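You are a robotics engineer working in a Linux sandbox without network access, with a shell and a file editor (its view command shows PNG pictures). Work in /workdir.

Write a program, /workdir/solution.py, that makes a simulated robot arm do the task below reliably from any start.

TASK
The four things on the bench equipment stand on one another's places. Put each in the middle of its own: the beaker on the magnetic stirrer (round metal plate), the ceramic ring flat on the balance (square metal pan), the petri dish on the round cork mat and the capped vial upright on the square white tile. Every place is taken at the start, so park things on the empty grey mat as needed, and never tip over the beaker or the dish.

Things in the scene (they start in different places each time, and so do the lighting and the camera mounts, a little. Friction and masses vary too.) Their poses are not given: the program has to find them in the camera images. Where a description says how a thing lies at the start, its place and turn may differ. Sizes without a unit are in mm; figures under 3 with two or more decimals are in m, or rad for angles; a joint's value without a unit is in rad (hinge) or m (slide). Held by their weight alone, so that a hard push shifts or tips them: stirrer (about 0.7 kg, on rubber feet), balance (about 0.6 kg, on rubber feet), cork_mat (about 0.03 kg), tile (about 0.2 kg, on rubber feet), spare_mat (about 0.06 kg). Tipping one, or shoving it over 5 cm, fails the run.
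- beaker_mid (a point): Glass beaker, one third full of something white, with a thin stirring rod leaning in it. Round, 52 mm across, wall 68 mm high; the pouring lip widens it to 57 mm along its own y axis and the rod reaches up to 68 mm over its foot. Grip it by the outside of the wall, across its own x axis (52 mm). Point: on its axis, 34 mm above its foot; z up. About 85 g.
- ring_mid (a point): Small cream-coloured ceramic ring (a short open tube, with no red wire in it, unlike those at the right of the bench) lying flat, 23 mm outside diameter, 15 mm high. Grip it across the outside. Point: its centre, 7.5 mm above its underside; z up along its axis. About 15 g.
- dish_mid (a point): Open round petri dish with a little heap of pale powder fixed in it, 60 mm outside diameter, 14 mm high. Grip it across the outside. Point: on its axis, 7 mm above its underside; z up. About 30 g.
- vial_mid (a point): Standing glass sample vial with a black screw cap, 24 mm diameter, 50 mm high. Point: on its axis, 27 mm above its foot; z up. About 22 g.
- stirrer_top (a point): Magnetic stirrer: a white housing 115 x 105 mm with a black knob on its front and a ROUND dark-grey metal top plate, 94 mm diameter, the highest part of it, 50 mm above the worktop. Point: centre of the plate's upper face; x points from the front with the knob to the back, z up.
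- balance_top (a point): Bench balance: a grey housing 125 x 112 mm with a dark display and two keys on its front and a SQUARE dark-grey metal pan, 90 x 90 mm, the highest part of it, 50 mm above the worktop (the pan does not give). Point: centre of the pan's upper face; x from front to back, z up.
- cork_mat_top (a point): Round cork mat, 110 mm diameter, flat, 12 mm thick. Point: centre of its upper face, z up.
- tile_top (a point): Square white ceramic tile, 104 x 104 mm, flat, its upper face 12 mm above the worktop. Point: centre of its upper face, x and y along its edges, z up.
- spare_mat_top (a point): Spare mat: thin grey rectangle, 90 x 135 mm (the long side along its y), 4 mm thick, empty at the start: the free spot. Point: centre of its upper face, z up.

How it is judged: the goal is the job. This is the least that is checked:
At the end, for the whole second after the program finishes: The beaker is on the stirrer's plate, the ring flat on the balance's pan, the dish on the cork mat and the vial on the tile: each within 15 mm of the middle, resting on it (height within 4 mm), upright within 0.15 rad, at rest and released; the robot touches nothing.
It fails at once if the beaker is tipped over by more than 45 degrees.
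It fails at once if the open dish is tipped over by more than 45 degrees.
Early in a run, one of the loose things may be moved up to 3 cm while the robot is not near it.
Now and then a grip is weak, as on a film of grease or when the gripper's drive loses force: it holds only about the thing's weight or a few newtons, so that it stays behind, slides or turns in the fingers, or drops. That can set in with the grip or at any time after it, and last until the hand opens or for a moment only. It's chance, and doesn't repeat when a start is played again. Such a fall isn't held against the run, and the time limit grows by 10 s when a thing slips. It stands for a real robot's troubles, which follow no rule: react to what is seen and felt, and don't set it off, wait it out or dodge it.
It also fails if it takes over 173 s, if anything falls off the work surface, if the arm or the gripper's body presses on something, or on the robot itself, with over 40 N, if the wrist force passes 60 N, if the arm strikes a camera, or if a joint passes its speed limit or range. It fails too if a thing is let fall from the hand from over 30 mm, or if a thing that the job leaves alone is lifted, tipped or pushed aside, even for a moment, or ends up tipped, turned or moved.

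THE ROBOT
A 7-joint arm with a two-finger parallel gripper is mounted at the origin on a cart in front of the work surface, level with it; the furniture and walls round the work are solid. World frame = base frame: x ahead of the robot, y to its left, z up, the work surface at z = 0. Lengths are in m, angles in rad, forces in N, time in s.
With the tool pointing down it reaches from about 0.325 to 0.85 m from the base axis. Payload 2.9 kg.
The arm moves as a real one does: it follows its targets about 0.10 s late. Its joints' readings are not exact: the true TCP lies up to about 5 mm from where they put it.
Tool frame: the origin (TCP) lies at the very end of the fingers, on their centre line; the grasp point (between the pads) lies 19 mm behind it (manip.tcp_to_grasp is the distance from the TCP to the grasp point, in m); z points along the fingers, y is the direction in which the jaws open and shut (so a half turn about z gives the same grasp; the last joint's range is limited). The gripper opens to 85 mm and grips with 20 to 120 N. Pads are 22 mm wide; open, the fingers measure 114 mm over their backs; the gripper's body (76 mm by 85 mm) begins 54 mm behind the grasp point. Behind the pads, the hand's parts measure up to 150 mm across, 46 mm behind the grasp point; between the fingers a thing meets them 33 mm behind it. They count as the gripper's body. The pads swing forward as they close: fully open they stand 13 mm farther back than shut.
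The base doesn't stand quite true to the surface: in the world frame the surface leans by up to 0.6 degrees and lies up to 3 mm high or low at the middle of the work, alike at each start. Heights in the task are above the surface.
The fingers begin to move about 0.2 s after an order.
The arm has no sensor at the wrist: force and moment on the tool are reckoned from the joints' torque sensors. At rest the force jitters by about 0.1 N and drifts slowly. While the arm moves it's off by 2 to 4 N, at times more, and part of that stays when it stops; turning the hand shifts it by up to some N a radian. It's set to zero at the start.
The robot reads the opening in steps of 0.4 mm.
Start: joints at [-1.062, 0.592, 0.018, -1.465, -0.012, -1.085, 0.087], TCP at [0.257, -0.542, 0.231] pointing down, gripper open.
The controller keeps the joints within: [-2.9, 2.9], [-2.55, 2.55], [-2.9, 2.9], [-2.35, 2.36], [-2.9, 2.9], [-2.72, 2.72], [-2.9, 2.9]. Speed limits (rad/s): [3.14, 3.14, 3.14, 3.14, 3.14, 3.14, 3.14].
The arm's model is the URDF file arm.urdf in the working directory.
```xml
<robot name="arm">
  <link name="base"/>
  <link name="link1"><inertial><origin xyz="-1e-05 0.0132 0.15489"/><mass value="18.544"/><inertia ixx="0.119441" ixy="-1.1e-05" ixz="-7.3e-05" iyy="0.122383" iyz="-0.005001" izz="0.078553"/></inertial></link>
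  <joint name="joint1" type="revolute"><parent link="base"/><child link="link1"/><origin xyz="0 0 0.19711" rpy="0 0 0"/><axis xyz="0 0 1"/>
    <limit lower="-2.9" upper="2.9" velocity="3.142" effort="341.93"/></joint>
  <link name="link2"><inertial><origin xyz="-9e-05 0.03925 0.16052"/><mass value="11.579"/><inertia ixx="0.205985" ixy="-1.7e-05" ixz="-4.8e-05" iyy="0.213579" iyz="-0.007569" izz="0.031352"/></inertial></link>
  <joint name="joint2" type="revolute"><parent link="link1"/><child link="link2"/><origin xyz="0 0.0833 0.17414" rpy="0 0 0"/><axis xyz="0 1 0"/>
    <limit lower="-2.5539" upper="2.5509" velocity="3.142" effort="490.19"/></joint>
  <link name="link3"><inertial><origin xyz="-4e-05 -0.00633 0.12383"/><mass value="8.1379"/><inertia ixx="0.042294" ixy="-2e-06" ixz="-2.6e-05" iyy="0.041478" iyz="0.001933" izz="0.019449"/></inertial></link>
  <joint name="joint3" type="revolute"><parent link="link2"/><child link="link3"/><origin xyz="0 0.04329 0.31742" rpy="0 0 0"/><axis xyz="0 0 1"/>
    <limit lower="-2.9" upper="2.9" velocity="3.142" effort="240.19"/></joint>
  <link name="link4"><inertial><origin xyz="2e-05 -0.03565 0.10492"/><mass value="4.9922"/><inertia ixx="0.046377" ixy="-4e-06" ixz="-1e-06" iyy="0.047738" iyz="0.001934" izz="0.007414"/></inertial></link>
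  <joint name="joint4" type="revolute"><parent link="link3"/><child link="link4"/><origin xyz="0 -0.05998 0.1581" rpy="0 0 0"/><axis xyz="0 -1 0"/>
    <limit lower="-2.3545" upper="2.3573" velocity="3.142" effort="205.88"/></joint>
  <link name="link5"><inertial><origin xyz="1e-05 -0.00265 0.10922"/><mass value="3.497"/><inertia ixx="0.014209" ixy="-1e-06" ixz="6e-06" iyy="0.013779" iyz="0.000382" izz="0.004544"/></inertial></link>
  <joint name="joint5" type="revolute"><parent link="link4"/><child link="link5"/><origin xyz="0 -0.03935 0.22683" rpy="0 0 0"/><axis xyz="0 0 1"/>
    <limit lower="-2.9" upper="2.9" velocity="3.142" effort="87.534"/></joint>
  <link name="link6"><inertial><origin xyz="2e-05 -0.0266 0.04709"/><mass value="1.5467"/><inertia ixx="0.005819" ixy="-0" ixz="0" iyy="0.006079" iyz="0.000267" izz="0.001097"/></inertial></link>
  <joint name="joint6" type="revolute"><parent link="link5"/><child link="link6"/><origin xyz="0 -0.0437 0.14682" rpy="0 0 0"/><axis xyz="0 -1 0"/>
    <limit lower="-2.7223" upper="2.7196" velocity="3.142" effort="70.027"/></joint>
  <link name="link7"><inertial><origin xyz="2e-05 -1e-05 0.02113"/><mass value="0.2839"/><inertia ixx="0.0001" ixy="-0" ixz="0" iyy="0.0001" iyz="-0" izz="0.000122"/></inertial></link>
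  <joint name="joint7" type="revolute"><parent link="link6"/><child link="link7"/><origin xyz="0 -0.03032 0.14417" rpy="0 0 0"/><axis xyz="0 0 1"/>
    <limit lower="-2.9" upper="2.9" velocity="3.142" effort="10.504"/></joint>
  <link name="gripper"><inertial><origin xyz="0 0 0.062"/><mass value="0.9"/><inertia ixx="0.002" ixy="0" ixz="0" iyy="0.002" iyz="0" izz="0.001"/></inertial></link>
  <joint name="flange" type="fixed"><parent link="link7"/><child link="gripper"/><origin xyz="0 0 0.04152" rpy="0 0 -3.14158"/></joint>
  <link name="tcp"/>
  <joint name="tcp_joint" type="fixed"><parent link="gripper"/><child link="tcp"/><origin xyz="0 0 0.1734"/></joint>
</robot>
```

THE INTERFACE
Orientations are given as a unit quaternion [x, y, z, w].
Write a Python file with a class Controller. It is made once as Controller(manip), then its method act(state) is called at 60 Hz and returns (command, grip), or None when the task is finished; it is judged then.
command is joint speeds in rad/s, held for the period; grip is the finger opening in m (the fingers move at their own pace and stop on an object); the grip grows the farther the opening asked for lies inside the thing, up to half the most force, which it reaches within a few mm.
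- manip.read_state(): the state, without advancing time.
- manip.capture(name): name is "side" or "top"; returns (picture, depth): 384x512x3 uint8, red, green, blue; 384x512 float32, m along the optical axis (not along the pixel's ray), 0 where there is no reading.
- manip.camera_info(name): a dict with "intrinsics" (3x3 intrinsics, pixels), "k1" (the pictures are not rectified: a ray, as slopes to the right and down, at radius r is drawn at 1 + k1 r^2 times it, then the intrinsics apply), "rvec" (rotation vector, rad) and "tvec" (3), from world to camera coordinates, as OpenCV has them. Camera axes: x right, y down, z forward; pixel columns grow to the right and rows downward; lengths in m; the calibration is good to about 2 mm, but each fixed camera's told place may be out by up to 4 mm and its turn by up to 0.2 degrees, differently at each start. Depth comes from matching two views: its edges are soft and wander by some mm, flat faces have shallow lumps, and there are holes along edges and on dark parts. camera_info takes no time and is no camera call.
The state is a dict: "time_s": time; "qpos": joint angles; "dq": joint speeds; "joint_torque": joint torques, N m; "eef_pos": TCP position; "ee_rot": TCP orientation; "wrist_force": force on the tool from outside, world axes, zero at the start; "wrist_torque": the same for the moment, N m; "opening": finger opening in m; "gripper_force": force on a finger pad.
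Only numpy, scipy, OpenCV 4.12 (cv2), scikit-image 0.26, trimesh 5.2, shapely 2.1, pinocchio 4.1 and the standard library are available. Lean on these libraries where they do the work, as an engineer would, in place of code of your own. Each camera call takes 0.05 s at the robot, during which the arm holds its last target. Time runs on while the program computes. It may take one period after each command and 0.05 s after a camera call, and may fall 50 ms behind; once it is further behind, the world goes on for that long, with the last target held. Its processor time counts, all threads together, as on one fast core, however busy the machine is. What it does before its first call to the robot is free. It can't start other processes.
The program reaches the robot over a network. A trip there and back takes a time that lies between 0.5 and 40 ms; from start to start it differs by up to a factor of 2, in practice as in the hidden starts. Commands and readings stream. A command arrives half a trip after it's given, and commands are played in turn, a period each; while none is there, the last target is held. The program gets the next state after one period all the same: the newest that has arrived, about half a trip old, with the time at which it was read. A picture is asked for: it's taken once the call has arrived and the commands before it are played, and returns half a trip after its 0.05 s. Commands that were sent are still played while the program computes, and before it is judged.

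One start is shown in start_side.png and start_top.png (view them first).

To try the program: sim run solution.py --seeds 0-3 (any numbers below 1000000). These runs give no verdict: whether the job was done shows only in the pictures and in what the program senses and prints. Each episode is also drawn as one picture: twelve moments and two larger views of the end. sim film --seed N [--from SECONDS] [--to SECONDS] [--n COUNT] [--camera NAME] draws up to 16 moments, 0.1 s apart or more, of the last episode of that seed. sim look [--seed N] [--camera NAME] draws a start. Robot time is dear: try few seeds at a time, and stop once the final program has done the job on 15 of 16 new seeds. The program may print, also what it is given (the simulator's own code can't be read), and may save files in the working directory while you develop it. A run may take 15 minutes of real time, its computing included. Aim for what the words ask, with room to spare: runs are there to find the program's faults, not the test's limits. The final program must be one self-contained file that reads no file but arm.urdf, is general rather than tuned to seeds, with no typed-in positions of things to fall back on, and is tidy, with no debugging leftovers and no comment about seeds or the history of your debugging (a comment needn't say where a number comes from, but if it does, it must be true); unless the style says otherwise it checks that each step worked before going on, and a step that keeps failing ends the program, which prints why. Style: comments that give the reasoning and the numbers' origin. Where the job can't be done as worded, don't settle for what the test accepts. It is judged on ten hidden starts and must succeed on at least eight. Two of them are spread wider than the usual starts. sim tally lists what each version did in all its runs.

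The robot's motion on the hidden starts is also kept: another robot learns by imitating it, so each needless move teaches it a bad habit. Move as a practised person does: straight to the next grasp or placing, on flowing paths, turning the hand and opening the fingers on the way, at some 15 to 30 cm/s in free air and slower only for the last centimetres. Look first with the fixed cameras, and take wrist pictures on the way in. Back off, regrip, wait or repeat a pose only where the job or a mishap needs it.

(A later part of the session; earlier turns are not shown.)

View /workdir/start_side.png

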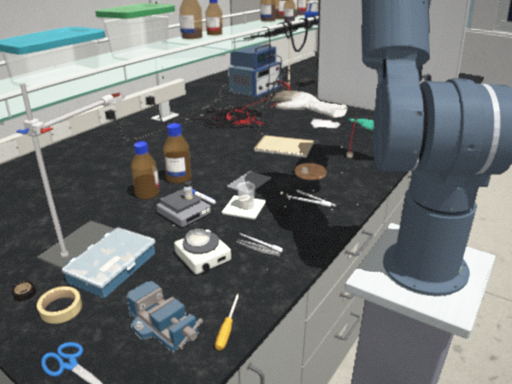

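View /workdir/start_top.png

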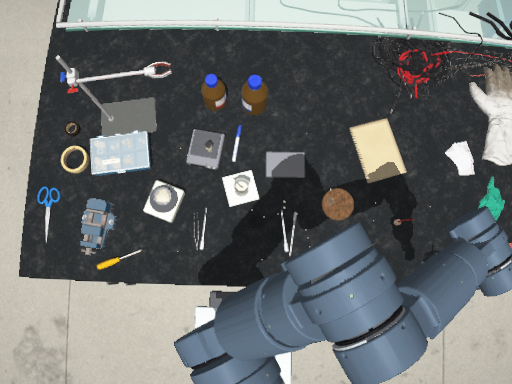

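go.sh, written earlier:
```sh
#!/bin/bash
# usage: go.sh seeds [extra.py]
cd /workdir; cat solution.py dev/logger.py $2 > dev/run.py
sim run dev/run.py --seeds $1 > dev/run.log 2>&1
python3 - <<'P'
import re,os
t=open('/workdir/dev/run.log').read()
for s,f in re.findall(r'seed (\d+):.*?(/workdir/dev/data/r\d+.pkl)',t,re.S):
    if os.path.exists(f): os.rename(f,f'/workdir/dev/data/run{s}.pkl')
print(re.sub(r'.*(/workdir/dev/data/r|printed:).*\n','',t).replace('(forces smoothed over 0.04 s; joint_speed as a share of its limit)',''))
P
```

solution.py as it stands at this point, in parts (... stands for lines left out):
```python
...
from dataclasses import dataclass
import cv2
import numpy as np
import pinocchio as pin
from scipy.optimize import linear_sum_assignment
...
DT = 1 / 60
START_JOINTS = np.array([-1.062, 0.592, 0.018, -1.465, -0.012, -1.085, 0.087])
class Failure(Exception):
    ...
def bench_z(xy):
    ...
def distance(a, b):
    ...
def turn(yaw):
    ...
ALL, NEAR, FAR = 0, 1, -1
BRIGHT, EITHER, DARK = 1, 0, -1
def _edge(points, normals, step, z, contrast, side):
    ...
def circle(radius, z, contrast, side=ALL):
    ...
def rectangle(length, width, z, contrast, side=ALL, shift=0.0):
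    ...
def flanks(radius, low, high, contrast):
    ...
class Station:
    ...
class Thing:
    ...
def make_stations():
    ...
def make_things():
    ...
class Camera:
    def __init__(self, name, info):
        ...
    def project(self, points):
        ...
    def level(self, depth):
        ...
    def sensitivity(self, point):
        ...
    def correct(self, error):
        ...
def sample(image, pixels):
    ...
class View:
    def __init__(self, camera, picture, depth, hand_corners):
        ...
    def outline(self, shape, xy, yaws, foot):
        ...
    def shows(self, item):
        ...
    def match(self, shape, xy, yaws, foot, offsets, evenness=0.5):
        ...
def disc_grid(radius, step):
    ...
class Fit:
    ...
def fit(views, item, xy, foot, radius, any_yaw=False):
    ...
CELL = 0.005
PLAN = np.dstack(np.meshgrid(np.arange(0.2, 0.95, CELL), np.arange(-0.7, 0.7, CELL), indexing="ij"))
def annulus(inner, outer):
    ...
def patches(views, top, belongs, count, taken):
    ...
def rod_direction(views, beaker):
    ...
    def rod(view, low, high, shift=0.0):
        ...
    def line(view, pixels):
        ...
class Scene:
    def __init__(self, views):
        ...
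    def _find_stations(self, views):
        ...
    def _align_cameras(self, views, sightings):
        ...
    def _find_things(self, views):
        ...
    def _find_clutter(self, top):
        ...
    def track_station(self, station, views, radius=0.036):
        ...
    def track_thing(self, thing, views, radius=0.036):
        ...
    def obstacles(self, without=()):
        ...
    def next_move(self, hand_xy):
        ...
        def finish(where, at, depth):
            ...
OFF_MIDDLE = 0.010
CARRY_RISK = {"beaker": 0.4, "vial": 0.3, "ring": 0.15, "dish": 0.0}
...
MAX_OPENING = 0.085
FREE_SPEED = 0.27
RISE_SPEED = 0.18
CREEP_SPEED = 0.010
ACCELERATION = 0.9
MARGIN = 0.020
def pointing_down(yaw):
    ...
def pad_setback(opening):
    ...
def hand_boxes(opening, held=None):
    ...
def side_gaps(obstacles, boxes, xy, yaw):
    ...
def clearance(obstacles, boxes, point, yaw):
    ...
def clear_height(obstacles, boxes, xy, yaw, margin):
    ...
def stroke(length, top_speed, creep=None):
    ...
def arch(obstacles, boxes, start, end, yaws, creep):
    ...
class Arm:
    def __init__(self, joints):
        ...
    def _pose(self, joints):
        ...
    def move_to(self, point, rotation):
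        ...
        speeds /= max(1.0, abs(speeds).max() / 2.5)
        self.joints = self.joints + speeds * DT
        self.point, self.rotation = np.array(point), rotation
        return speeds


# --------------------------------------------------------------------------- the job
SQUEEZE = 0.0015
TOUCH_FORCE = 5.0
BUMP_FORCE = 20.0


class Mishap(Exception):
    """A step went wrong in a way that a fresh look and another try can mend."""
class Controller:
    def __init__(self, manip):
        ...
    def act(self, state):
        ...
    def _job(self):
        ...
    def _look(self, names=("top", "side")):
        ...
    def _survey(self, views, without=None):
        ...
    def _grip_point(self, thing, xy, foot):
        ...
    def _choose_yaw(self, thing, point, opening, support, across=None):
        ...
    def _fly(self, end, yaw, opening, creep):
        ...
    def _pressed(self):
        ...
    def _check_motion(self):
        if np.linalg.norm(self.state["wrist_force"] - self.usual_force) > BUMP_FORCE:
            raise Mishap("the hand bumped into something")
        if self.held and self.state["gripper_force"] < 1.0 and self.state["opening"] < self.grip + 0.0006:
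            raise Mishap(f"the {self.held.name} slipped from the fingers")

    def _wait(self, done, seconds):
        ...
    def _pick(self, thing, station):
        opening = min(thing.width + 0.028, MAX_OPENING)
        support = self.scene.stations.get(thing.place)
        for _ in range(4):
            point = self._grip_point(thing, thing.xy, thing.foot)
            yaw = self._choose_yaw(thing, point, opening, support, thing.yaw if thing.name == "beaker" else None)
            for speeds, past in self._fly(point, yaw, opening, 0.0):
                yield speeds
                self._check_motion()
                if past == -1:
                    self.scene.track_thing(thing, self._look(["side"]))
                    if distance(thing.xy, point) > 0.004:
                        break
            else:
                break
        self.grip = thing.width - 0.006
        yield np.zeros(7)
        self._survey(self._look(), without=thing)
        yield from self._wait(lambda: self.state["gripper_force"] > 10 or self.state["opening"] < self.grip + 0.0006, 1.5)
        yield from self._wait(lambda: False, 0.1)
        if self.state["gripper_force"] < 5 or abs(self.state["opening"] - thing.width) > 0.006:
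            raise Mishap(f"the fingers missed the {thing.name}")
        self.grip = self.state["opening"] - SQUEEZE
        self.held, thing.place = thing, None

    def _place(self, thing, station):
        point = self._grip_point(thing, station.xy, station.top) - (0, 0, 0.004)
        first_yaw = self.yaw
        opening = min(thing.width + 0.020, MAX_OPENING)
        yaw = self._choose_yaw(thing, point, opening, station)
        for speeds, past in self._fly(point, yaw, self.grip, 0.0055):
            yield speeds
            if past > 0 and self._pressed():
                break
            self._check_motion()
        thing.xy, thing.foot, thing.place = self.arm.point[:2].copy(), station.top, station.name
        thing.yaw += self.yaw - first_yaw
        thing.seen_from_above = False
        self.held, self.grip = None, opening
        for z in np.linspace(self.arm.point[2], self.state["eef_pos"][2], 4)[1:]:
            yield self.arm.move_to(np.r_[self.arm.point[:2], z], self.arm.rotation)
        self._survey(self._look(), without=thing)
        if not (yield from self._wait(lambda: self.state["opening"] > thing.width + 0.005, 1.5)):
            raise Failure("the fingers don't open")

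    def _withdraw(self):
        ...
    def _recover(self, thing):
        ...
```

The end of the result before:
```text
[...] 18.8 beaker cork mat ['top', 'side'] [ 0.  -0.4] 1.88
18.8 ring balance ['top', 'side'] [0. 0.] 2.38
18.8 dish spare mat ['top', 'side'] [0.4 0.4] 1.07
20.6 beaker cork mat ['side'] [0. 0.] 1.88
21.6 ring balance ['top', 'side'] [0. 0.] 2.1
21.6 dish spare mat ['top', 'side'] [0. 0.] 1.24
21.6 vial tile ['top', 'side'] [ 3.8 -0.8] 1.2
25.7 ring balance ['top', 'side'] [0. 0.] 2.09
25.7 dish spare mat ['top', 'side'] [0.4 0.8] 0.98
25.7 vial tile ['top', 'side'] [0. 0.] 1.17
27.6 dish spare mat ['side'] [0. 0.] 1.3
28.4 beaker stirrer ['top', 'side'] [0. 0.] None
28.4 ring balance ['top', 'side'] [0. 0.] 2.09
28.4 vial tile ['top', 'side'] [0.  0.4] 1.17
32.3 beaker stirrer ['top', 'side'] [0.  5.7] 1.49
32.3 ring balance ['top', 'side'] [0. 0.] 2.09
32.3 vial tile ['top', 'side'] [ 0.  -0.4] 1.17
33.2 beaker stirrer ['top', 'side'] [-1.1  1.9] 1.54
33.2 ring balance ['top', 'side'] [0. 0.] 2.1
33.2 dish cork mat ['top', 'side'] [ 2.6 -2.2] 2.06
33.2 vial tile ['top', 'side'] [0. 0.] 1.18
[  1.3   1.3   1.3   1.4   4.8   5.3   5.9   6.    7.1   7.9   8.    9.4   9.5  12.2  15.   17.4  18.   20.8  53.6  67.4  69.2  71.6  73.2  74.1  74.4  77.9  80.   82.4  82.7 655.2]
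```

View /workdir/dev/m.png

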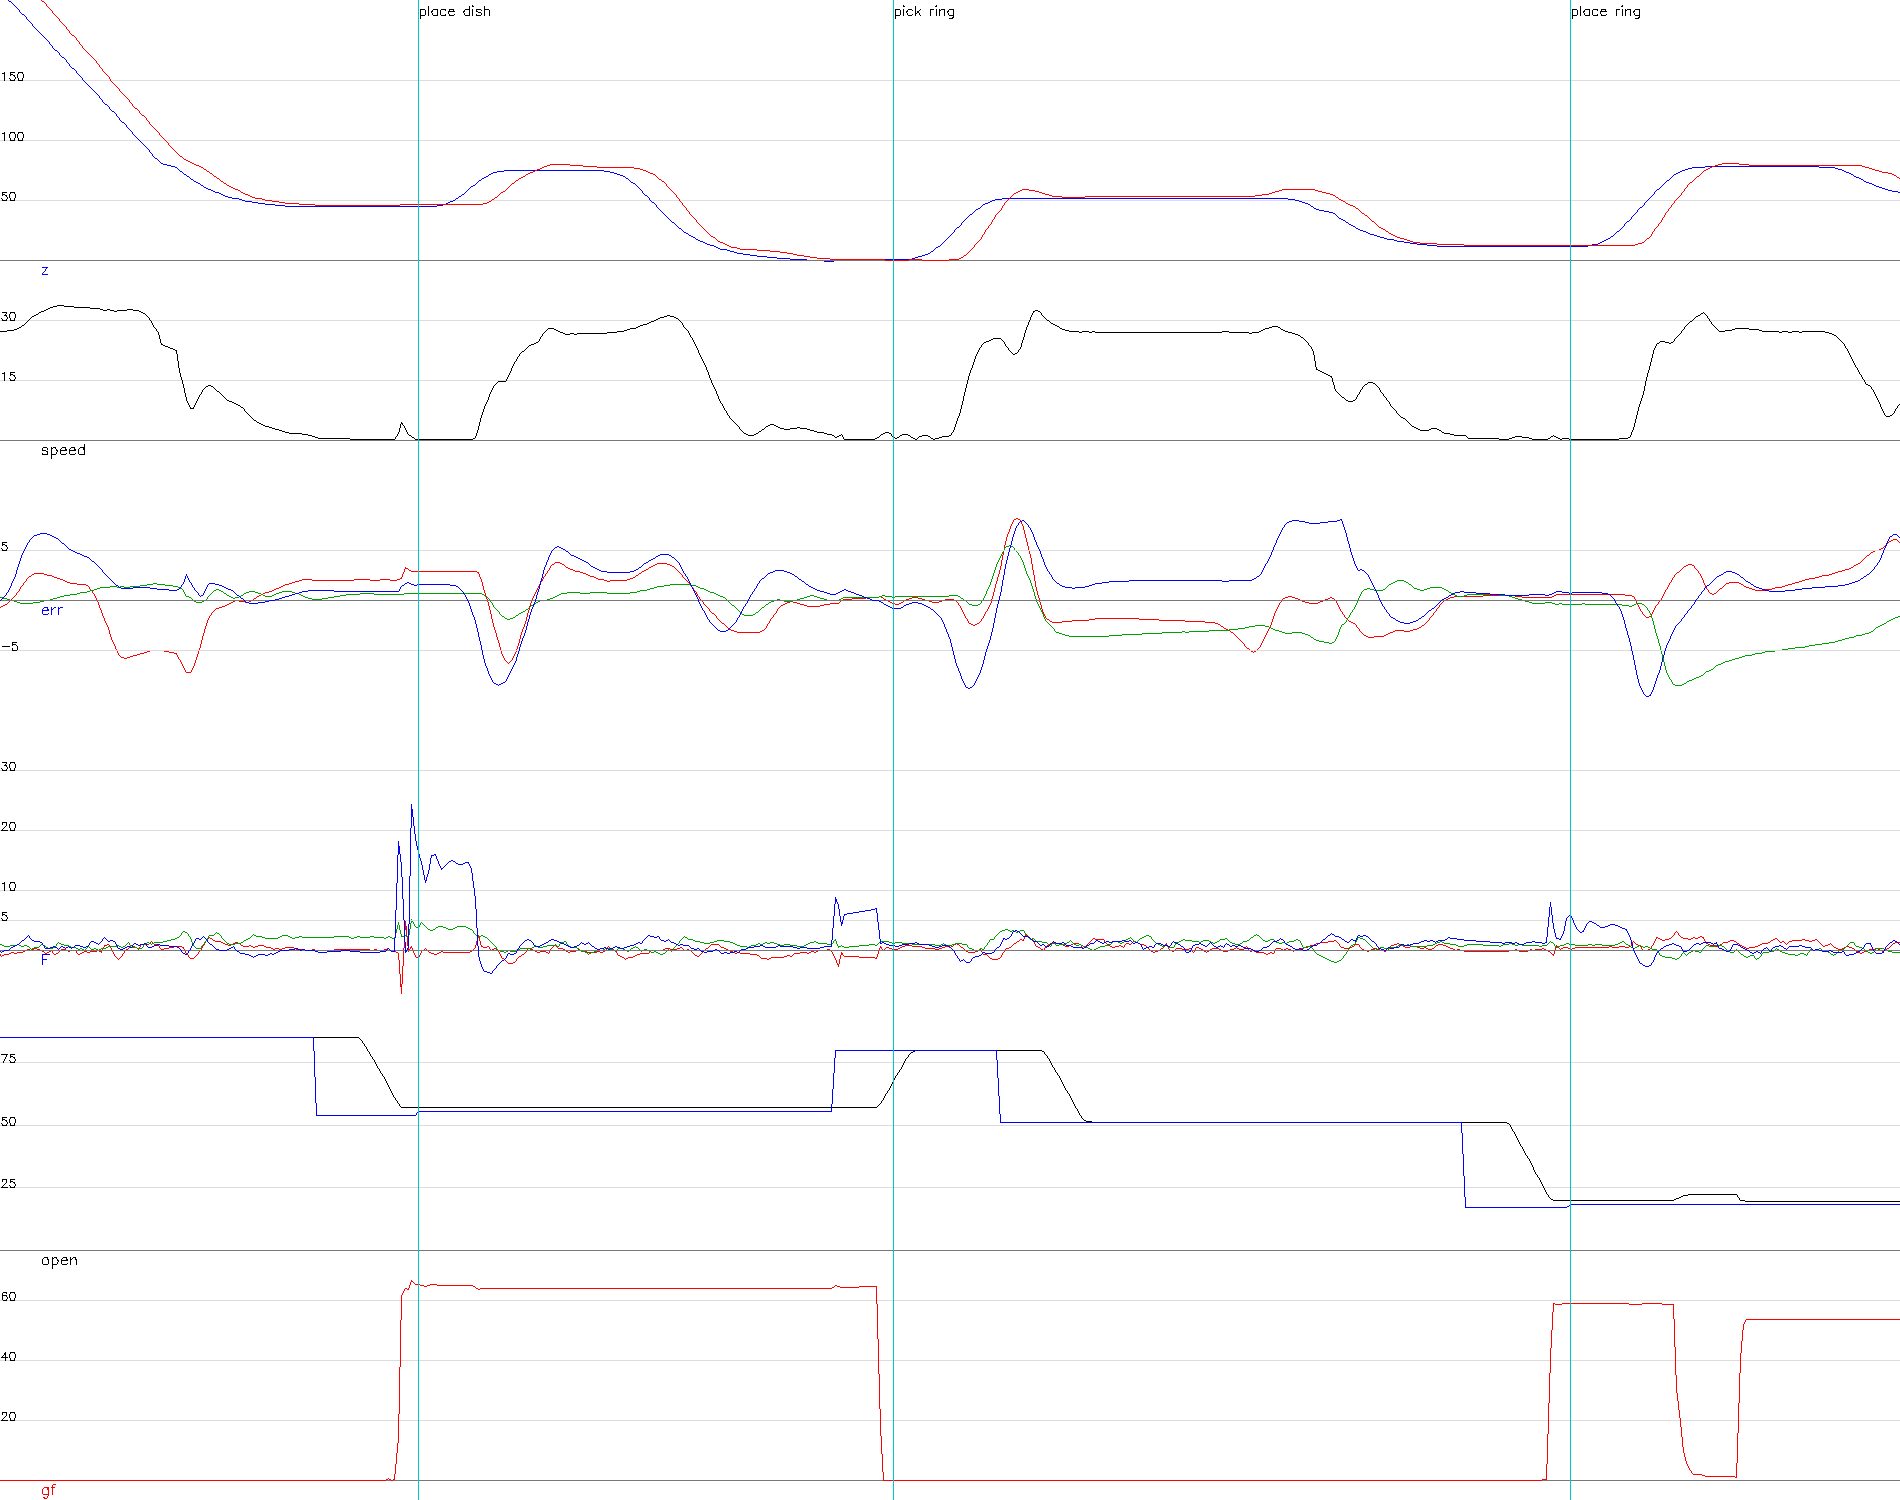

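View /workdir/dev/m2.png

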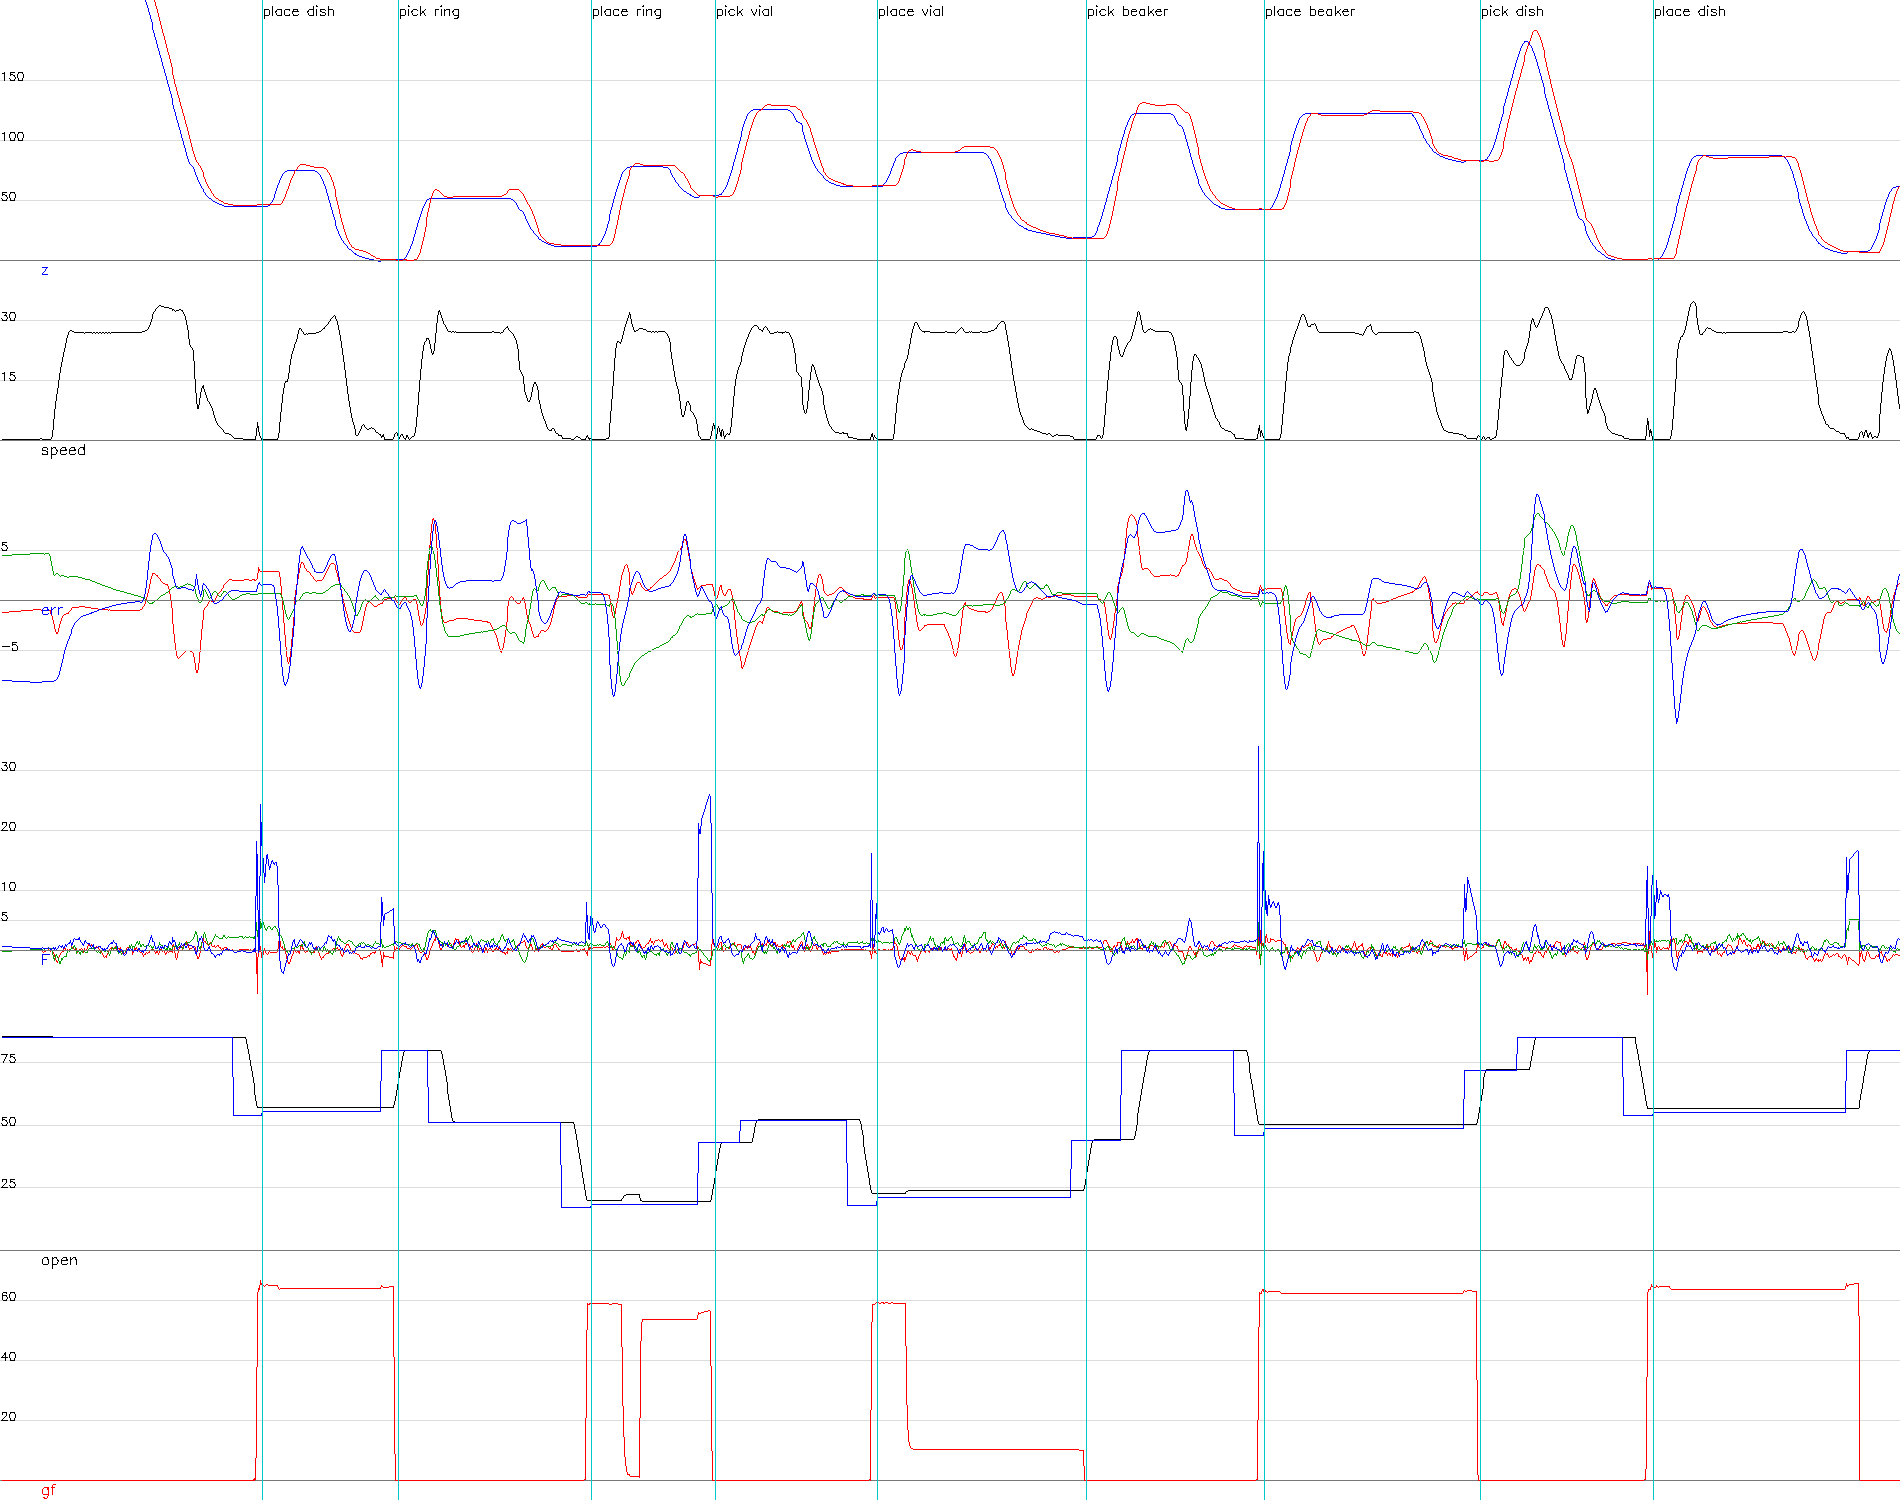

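```bash
cd /workdir; python3 - <<'E'
s=open('solution.py').read()
s=s.replace("self.grip = thing.width - 0.006\n","self.grip = thing.width - SQUEEZE\n").replace("SQUEEZE = 0.0015","SQUEEZE = 0.002")
s=s.replace("        self.grip = self.state[\"opening\"] - SQUEEZE\n","")
s=s.replace('self.state["gripper_force"] > 10 or self.state["opening"] < self.grip + 0.0006, 1.5)','self.state["opening"] < thing.width + 0.0005, 1.0)')
s=s.replace('self.state["gripper_force"] < 5 or abs','self.state["gripper_force"] < 0.3 or abs')
s=s.replace('self.state["gripper_force"] < 1.0 and','self.state["gripper_force"] < 0.05 and')
s=s.replace("opening = min(thing.width + 0.020, MAX_OPENING)","opening = min(thing.width + 0.026, MAX_OPENING)")
open('solution.py','w').write(s)
E
cat > dev/x_touch.py <<'E'
def EXTRA(s):
    s._tag='extra';m=s.scene.stations['spare mat']
    for sp,past in s._fly(np.r_[m.xy,bench_z(m.xy)+.004-.006],s.yaw,0.0,.012):
        yield sp
        if past>0 and s._pressed(): break
    print('touch',m.xy.round(3),'dz mm',round((s.state['eef_pos'][2]-bench_z(m.xy)-.004)*1e3,2),s.state['opening'])
    yield from s._withdraw()
E
cat > dev/ana.py <<'E'
import sys,pickle,numpy as np
from scipy.spatial.transform import Rotation as Ro
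np.set_printoptions(precision=1,suppress=True,linewidth=200)
W=dict(beaker=.052,ring=.023,dish=.06,vial=.024);TIP=dict(beaker=.038,ring=.003,dish=.003,vial=.014)
for seed in sys.argv[1:]:
    try:d=pickle.load(open(f'/workdir/dev/data/run{seed}.pkl','rb'))
    except Exception: print('seed',seed,'no log');continue
    L=d['log'];print('seed',seed)
    i=0
    while i<len(L):
        j=i
        while j<len(L) and L[j][3]==L[i][3]: j+=1
        if L[i][3].startswith('place'):
            n=L[i][3].split()[1];k=next((k for k in range(i,j) if L[k][2]>L[i][2]+.005),j-1)
            gf=np.array([l[0]['gripper_force'] for l in L[i:k]]);op=np.array([l[0]['opening'] for l in L[i:k]]);fz=max(l[0]['wrist_force'][2] for l in L[max(k-5,i):j])
            st=L[min(k+4,j-1)][0];R=Ro.from_quat(st['ee_rot']).as_matrix();ev=[e for e in d['ev'] if e[1]==n and e[0]>st['time_s']+.5 and e[6] is not None]
            dz=(st['eef_pos'][2]-L[i][0]['eef_pos'][2])*1e3
            o=''
            if ev:
                e=(ev[0][5]-st['eef_pos'][:2])*1e3;o=f'seen-tcp {e} closing {e@R[:2,1]:.1f} lat {e@R[:2,0]:.1f} yaw {np.degrees(np.arctan2(R[1,0],R[0,0])):.0f} sc {ev[0][6]:.2f} at {st["eef_pos"][:2]*100}'
            if len(gf): print(f'  {L[i][0]["time_s"]:5.1f} {n:6s} gf {gf[0]:.0f} min {gf.min():.1f} end {gf[-1]:.0f} op {op[0]*1e3:.1f}-{op[-1]*1e3:.1f} dz {dz:.1f} fz {fz:.0f}',o)
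        i=j
E
dev/go.sh 2-9 dev/x_touch.py; python3 dev/ana.py 0 1 2 3 4 5 6 7 8 9
```

```text
seed 2: ran (39.55 s, 0.68 s of it while the program computed)
  peaks : {'wrist_N': 19.98, 'joint_speed': 0.3}
      [10.5] ring on spare mat seen shifted [6.7 8.9] 1.5920579433441162
      [16.0] vial on tile seen shifted [5.7 1.9] 0.9700824022293091
      [26.4] vial on tile seen shifted [1.9 5.7] 1.0622409582138062
      [35.2] ring on balance seen shifted [7.6 6.4] 2.4369959831237793
    done at 35.2167 {'beaker': ('stirrer', 7.6), 'ring': ('balance', 9.9), 'dish': ('cork mat', 8.1), 'vial': ('tile', 6.9)}
    touch [0.503 0.301] dz mm -0.24 0.0
seed 3: ran (40.08 s, 0.78 s of it while the program computed)
  peaks : {'wrist_N': 15.12, 'joint_speed': 0.31}
    done at 35.6 {'beaker': ('stirrer', 7.6), 'ring': ('balance', 5.3), 'dish': ('cork mat', 7.1), 'vial': ('tile', 5.1)}
    touch [ 0.642 -0.1  ] dz mm -0.35 0.0
seed 4: ran (44.88 s, 0.77 s of it while the program computed)
  peaks : {'wrist_N': 19.18, 'joint_speed': 0.25}
    done at 40.0083 {'beaker': ('stirrer', 2.3), 'ring': ('balance', 1.3), 'dish': ('cork mat', 1.6), 'vial': ('tile', 1.6)}
    touch [ 0.566 -0.292] dz mm -0.3 0.0
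seed 5: ran (39.12 s, 0.65 s of it while the program computed)
  peaks : {'wrist_N': 23.52, 'joint_speed': 0.26}
    done at 34.775 {'beaker': ('stirrer', 7.5), 'ring': ('balance', 5.7), 'dish': ('cork mat', 3.5), 'vial': ('tile', 5.3)}
    touch [ 0.51  -0.007] dz mm 0.01 0.0
seed 6: ran (47.36 s, 0.56 s of it while the program computed)
  peaks : {'wrist_N': 27.7, 'joint_speed': 0.57}
      [7.4] beaker on tile seen shifted [ 16.9 -19.6] 0.5119641423225403
      [10.0] beaker on tile seen shifted [-17.1  18.5] 0.7803875803947449
      [10.0] dish on spare mat seen shifted [1.9 5.7] 1.7400202751159668
      [16.2] beaker on tile seen shifted [-29.  -29.8] 0.590722918510437
      [16.2] ring on balance seen shifted [8.4 1.3] 1.476534366607666
      [19.1] beaker on tile seen shifted [29.  29.8] 0.7687039375305176
    done at 41.3417 {'beaker': ('stirrer', 5.7), 'ring': ('balance', 7.6), 'dish': ('cork mat', 5.3), 'vial': ('tile', 4.1)}
    touch [0.343 0.286] dz mm 0.18 0.0
seed 7: ran (39.62 s, 0.72 s of it while the program computed)
  peaks : {'wrist_N': 14.33, 'joint_speed': 0.46}
      [13.8] ring on balance seen shifted [5.7 1.9] 1.9255329370498657
    done at 35.225 {'beaker': ('stirrer', 7.2), 'ring': ('balance', 7.3), 'dish': ('cork mat', 8.1), 'vial': ('tile', 5.4)}
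    touch [ 0.671 -0.098] dz mm -0.42 0.0
seed 8: ran (40.87 s, 0.72 s of it while the program computed)
  peaks : {'wrist_N': 26.28, 'joint_speed': 0.4}
      [31.3] vial on tile seen shifted [24.8  5.6] 0.39696401357650757
      [34.8] vial on tile seen shifted [-21.6  -9.1] 1.2345333099365234
    done at 35.6333 {'beaker': ('stirrer', 7.7), 'ring': ('balance', 5.2), 'dish': ('cork mat', 2.5), 'vial': ('tile', 4.7)}
    touch [ 0.595 -0.127] dz mm -0.25 0.0
seed 9: ran (39.42 s, 0.65 s of it while the program computed)
  peaks : {'wrist_N': 20.71, 'joint_speed': 0.3}
      [11.7] ring on spare mat seen shifted [5.7 1.9] 1.2243766784667969
      [17.2] dish on cork mat seen shifted [5.7 1.9] 1.8118313550949097
    done at 34.25 {'beaker': ('stirrer', 4.3), 'ring': ('balance', 4.9), 'dish': ('cork mat', 8.4), 'vial': ('tile', 6.8)}
    touch [ 0.342 -0.395] dz mm 0.07 0.0
seed 2 drawn, picture: /workdir/pics/film_36_2.png
seed 3 drawn, picture: /workdir/pics/film_36_3.png
seed 4 drawn, picture: /workdir/pics/film_36_4.png
seed 5 drawn, picture: /workdir/pics/film_36_5.png
seed 6 drawn, picture: /workdir/pics/film_36_6.png
seed 7 drawn, picture: /workdir/pics/film_36_7.png
seed 8 drawn, picture: /workdir/pics/film_36_8.png
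seed 9 drawn, picture: /workdir/pics/film_36_9.png
8 run

seed 0
    4.4 ring   gf 59 min 58.6 end 59 op 19.6-19.6 dz -9.4 fz 12 seen-tcp [ 5.8 -0.6] closing -5.0 lat 3.0 yaw -65 sc 1.39 at [ 54.6 -29.1]
    9.9 vial   gf 59 min 2.6 end 59 op 22.6-22.6 dz -38.3 fz 10 seen-tcp [4.1 1.4] closing -4.3 lat 0.5 yaw -65 sc 0.77 at [ 63.8 -10. ]
   14.9 ring   gf 59 min 58.7 end 59 op 19.6-19.6 dz 47.2 fz 14 seen-tcp [2.4 4.8] closing -4.2 lat -3.3 yaw -65 sc 2.12 at [45.3  3. ]
   20.3 dish   gf 65 min 63.5 end 64 op 56.6-56.6 dz -47.8 fz 13 seen-tcp [4.6 0.7] closing -4.4 lat 1.3 yaw -65 sc 1.53 at [ 54.7 -29. ]
   27.6 beaker gf 62 min 62.1 end 62 op 49.8-49.8 dz 38.2 fz 9 seen-tcp [4.1 0.6] closing -4.1 lat -0.5 yaw -89 sc 1.68 at [65.7 13.5]
   33.8 dish   gf 64 min 63.4 end 64 op 56.6-56.6 dz 9.6 fz 13 seen-tcp [1.9 1. ] closing -2.0 lat -1.0 yaw -89 sc 1.86 at [44. 31.]
seed 1
    4.6 dish   gf 65 min 63.5 end 64 op 56.9-56.9 dz -45.6 fz 9 seen-tcp [2.7 1.6] closing -3.2 lat -0.3 yaw -65 sc 1.07 at [66.4 21.9]
   10.3 ring   gf 59 min 0.9 end 54 op 19.6-19.2 dz 42.0 fz 26 seen-tcp [ 3.8 -0.9] closing -3.0 lat 2.5 yaw -65 sc 2.09 at [51.5  2.4]
   15.3 vial   gf 59 min 10.0 end 10 op 22.6-23.8 dz -43.8 fz 3 seen-tcp [ 3.5 -1.5] closing -2.5 lat 2.8 yaw -65 sc 1.20 at [ 62.1 -20.6]
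   22.1 beaker gf 62 min 62.1 end 62 op 50.1-50.1 dz 40.3 fz 12 seen-tcp [-0.8  5.6] closing -0.5 lat -5.7 yaw -77 sc 1.49 at [52.4 27.6]
   28.9 dish   gf 65 min 63.4 end 64 op 56.6-56.6 dz 6.0 fz 17 seen-tcp [ 2.5 -1.7] closing -2.1 lat 2.2 yaw -77 sc 2.06 at [ 42.2 -34.7]
seed 2
    3.6 ring   gf 19 min 19.0 end 19 op 21.5-21.5 dz -6.9 fz 13 seen-tcp [5.7 8.8] closing -8.9 lat -5.5 yaw -65 sc 1.59 at [50.4 30.1]
   11.0 vial   gf 44 min 43.5 end 44 op 23.0-23.0 dz -38.8 fz 13 seen-tcp [5.2 3. ] closing -6.0 lat -0.5 yaw -65 sc 0.97 at [ 54.1 -30.1]
   16.5 beaker gf 40 min 39.8 end 40 op 50.9-50.9 dz 38.1 fz 10 seen-tcp [4.2 4.3] closing -5.8 lat 1.6 yaw -29 sc 1.40 at [ 69.4 -12.4]
   21.7 vial   gf 44 min 43.6 end 44 op 23.0-23.0 dz -0.1 fz 12 seen-tcp [1.5 5.7] closing -5.7 lat -1.4 yaw -29 sc 1.06 at [ 54.1 -30. ]
   26.9 dish   gf 14 min 13.7 end 14 op 58.1-58.1 dz -39.0 fz 21 seen-tcp [3.2 3.4] closing -4.5 lat 1.2 yaw -29 sc 1.85 at [50.7 -1.1]
   32.2 ring   gf 20 min 19.7 end 20 op 21.5-21.5 dz 45.9 fz 10 seen-tcp [5.7 6.8] closing -8.7 lat 1.7 yaw -29 sc 2.44 at [67.3 16.1]
seed 3
    3.3 ring   gf 18 min 18.2 end 18 op 21.5-21.5 dz -6.9 fz 10 seen-tcp [0.  4.6] closing -2.0 lat -4.2 yaw -65 sc 0.99 at [ 64.3 -10. ]
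    9.4 dish   gf 13 min 12.6 end 13 op 58.1-58.1 dz -40.5 fz 12 seen-tcp [ 4.2 -3. ] closing -2.5 lat 4.5 yaw -65 sc 2.18 at [ 44.6 -38.5]
   16.6 ring   gf 18 min 18.1 end 18 op 21.5-21.5 dz 46.7 fz 15 seen-tcp [2.3 2.6] closing -3.2 lat -1.4 yaw -65 sc 1.89 at [43.8 28.3]
   22.4 vial   gf 44 min 43.7 end 44 op 23.0-23.0 dz -46.8 fz 11 seen-tcp [3.4 1.1] closing -3.5 lat 0.4 yaw -65 sc 1.18 at [ 64.2 -10.3]
   27.6 beaker gf 41 min 40.4 end 41 op 50.9-50.9 dz 37.5 fz 11 seen-tcp [ 5.1 -0.3] closing -4.2 lat 2.9 yaw -59 sc 1.52 at [54.9  4.8]
   32.5 vial   gf 43 min 42.9 end 43 op 23.0-23.0 dz 9.0 fz 9 seen-tcp [4.2 2.2] closing -4.7 lat 0.3 yaw -59 sc 0.52 at [70.5 12. ]
seed 4
    4.5 vial   gf 44 min 43.3 end 43 op 23.0-23.0 dz -46.9 fz 11 seen-tcp [1.  1.3] closing -1.5 lat -0.8 yaw -65 sc 1.42 at [ 56.6 -29.3]
   11.8 beaker gf 64 min 63.0 end 63 op 53.9-53.9 dz 37.1 fz 9 seen-tcp [-2.1  0.1] closing 2.1 lat -0.1 yaw -89 sc 1.56 at [ 68.8 -14.9]
   18.0 vial   gf 44 min 43.4 end 43 op 23.0-23.0 dz 9.9 fz 14 seen-tcp [-2.1  1.7] closing 2.1 lat -1.7 yaw -89 sc 0.69 at [45.3 29.2]
   24.3 dish   gf 15 min 14.3 end 14 op 58.4-58.4 dz -47.8 fz 11 seen-tcp [-1.4 -0.7] closing 1.4 lat 0.6 yaw -89 sc 0.44 at [ 56.6 -29.3]
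   30.6 ring   gf 19 min 18.7 end 19 op 21.5-21.5 dz 38.7 fz 8 seen-tcp [0.3 0.7] closing -0.3 lat -0.7 yaw -89 sc 1.54 at [63.2 16.5]
   36.7 dish   gf 14 min 13.8 end 14 op 58.1-58.1 dz 9.0 fz 19 seen-tcp [-0.2  1.5] closing 0.2 lat -1.5 yaw -89 sc 1.94 at [48.2  3.1]
seed 5
    3.5 dish   gf 21 min 20.9 end 21 op 58.4-58.4 dz -45.3 fz 20 seen-tcp [ 4.6 -3.4] closing -2.7 lat 5.0 yaw -65 sc 0.71 at [51.  -0.7]
    9.3 beaker gf 40 min 39.8 end 40 op 50.9-50.9 dz 36.6 fz 14 seen-tcp [ 4.5 -1.5] closing -1.3 lat 4.6 yaw -35 sc 1.45 at [ 48.9 -30. ]
   16.1 dish   gf 13 min 12.9 end 13 op 58.1-58.1 dz 8.5 fz 13 seen-tcp [-2.5  4.7] closing -2.4 lat -4.7 yaw -35 sc 2.01 at [46.8 30.6]
   21.4 ring   gf 19 min 18.9 end 19 op 21.5-21.5 dz -9.2 fz 19 seen-tcp [0.6 4.8] closing -4.3 lat -2.3 yaw -35 sc 1.52 at [51.1 -0.8]
   26.4 vial   gf 44 min 43.4 end 44 op 23.0-23.0 dz -37.1 fz 11 seen-tcp [-1.3  4.7] closing -3.1 lat -3.7 yaw -35 sc 0.66 at [63.9 17.4]
   31.8 ring   gf 19 min 19.0 end 19 op 21.5-21.5 dz 45.7 fz 8 seen-tcp [5.9 1.5] closing -4.5 lat 4.0 yaw -35 sc 1.92 at [ 66.2 -16.7]
seed 6
    4.4 dish   gf 13 min 12.2 end 12 op 58.1-58.1 dz -45.8 fz 22 seen-tcp [1.4 4.9] closing -3.3 lat -3.8 yaw -65 sc 1.74 at [34.4 28.7]
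   10.5 ring   gf 19 min 19.2 end 19 op 21.5-21.5 dz 37.4 fz 10 seen-tcp [7.4 1.9] closing -7.5 lat 1.4 yaw -65 sc 1.48 at [65.8 -7.9]
   16.7 dish   gf 14 min 13.0 end 13 op 58.1-58.1 dz 8.1 fz 9 seen-tcp [4.7 0.7] closing -4.6 lat 1.4 yaw -65 sc 2.07 at [64.  23.3]
   22.4 beaker gf 41 min 40.6 end 41 op 50.9-50.9 dz -8.2 fz 20 seen-tcp [-0.9  2.4] closing -2.4 lat 0.7 yaw 37 sc 1.28 at [34.4 28.7]
   29.7 vial   gf 44 min 43.7 end 44 op 23.0-23.0 dz -36.0 fz 13 seen-tcp [2.7 2. ] closing 0.0 lat 3.4 yaw 37 sc 1.24 at [57.8  8.8]
   36.4 beaker gf 40 min 39.8 end 40 op 50.9-50.9 dz 44.2 fz 14 seen-tcp [ 0.7 -5.1] closing 4.7 lat -2.1 yaw 31 sc 1.74 at [ 37.6 -38.9]
seed 7
    4.4 dish   gf 21 min 19.9 end 20 op 58.4-58.4 dz -46.4 fz 9 seen-tcp [5.4 3.2] closing -6.2 lat -0.6 yaw -65 sc 0.65 at [ 67.1 -10. ]
    9.5 ring   gf 19 min 19.3 end 20 op 21.5-21.5 dz 37.7 fz 15 seen-tcp [5.2 1.3] closing -5.2 lat 1.1 yaw -65 sc 1.93 at [43.8  0.9]
   14.3 dish   gf 19 min 19.1 end 19 op 58.4-58.4 dz 8.4 fz 14 seen-tcp [2.4 3.4] closing -3.6 lat -2.0 yaw -65 sc 2.08 at [57.  10.7]
   19.2 vial   gf 44 min 43.6 end 44 op 23.0-23.0 dz -47.2 fz 10 seen-tcp [5.1 1.2] closing -5.1 lat 1.1 yaw -65 sc 1.06 at [67.2 -9.9]
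   25.2 beaker gf 37 min 36.3 end 36 op 50.5-50.5 dz 39.4 fz 13 seen-tcp [-1.4  4.9] closing -4.3 lat -2.8 yaw -17 sc 1.86 at [53.1 27. ]
   32.2 vial   gf 44 min 43.2 end 43 op 23.0-23.0 dz 7.6 fz 12 seen-tcp [ 3.6 -2.5] closing 1.3 lat 4.2 yaw -17 sc 0.72 at [ 51.1 -25.1]
seed 8
    3.5 dish   gf 14 min 13.6 end 14 op 58.4-58.1 dz -45.6 fz 12 seen-tcp [ 3.7 -2. ] closing -2.4 lat 3.4 yaw -65 sc 0.76 at [ 59.6 -12.7]
    8.9 beaker gf 34 min 18.6 end 21 op 50.5-50.5 dz 32.0 fz 2 seen-tcp [ 1.4 -4.1] closing -2.9 lat 3.3 yaw -113 sc 1.61 at [ 46.3 -30. ]
   15.5 dish   gf 11 min 11.0 end 12 op 58.1-58.1 dz 8.7 fz 13 seen-tcp [1.1 0.8] closing -0.7 lat -1.2 yaw -113 sc 1.96 at [62.5 14.8]
   20.6 ring   gf 18 min 17.8 end 18 op 21.5-21.5 dz -9.1 fz 12 seen-tcp [-0.2 -2.5] closing -0.8 lat 2.4 yaw -113 sc 1.18 at [ 59.5 -13. ]
   26.6 vial   gf 44 min 43.7 end 44 op 23.0-23.0 dz -38.7 fz 26 seen-tcp [24.   5.2] closing -22.6 lat -9.5 yaw -101 sc 0.40 at [43.2  1.2]
   31.8 ring   gf 19 min 19.3 end 20 op 21.5-21.5 dz 46.9 fz 14 seen-tcp [0.6 2.5] closing -0.4 lat -2.5 yaw -95 sc 2.52 at [47.1 30.5]
seed 9
    4.5 ring   gf 14 min 14.0 end 14 op 21.1-21.1 dz -10.1 fz 15 seen-tcp [5.7 2. ] closing -6.0 lat 0.7 yaw -65 sc 1.22 at [ 34.2 -39.5]
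   12.2 dish   gf 10 min 9.8 end 10 op 58.1-58.1 dz -39.1 fz 18 seen-tcp [4.9 0.7] closing -4.8 lat 1.4 yaw -65 sc 1.81 at [49.8  1.1]
   17.7 beaker gf 36 min 35.5 end 36 op 50.5-50.5 dz 38.1 fz 11 seen-tcp [ 2.8 -0.3] closing -2.8 lat 0.0 yaw -95 sc 1.38 at [49.5 31.6]
   24.0 vial   gf 44 min 43.4 end 43 op 23.0-23.0 dz -37.4 fz 9 seen-tcp [5.  0.5] closing -4.9 lat -0.9 yaw -95 sc 0.82 at [68.3 12.6]
   30.5 ring   gf 20 min 19.9 end 20 op 21.5-21.5 dz 47.6 fz 8 seen-tcp [4.7 2.1] closing -4.5 lat -2.5 yaw -95 sc 1.97 at [67.7 -9.5]
```

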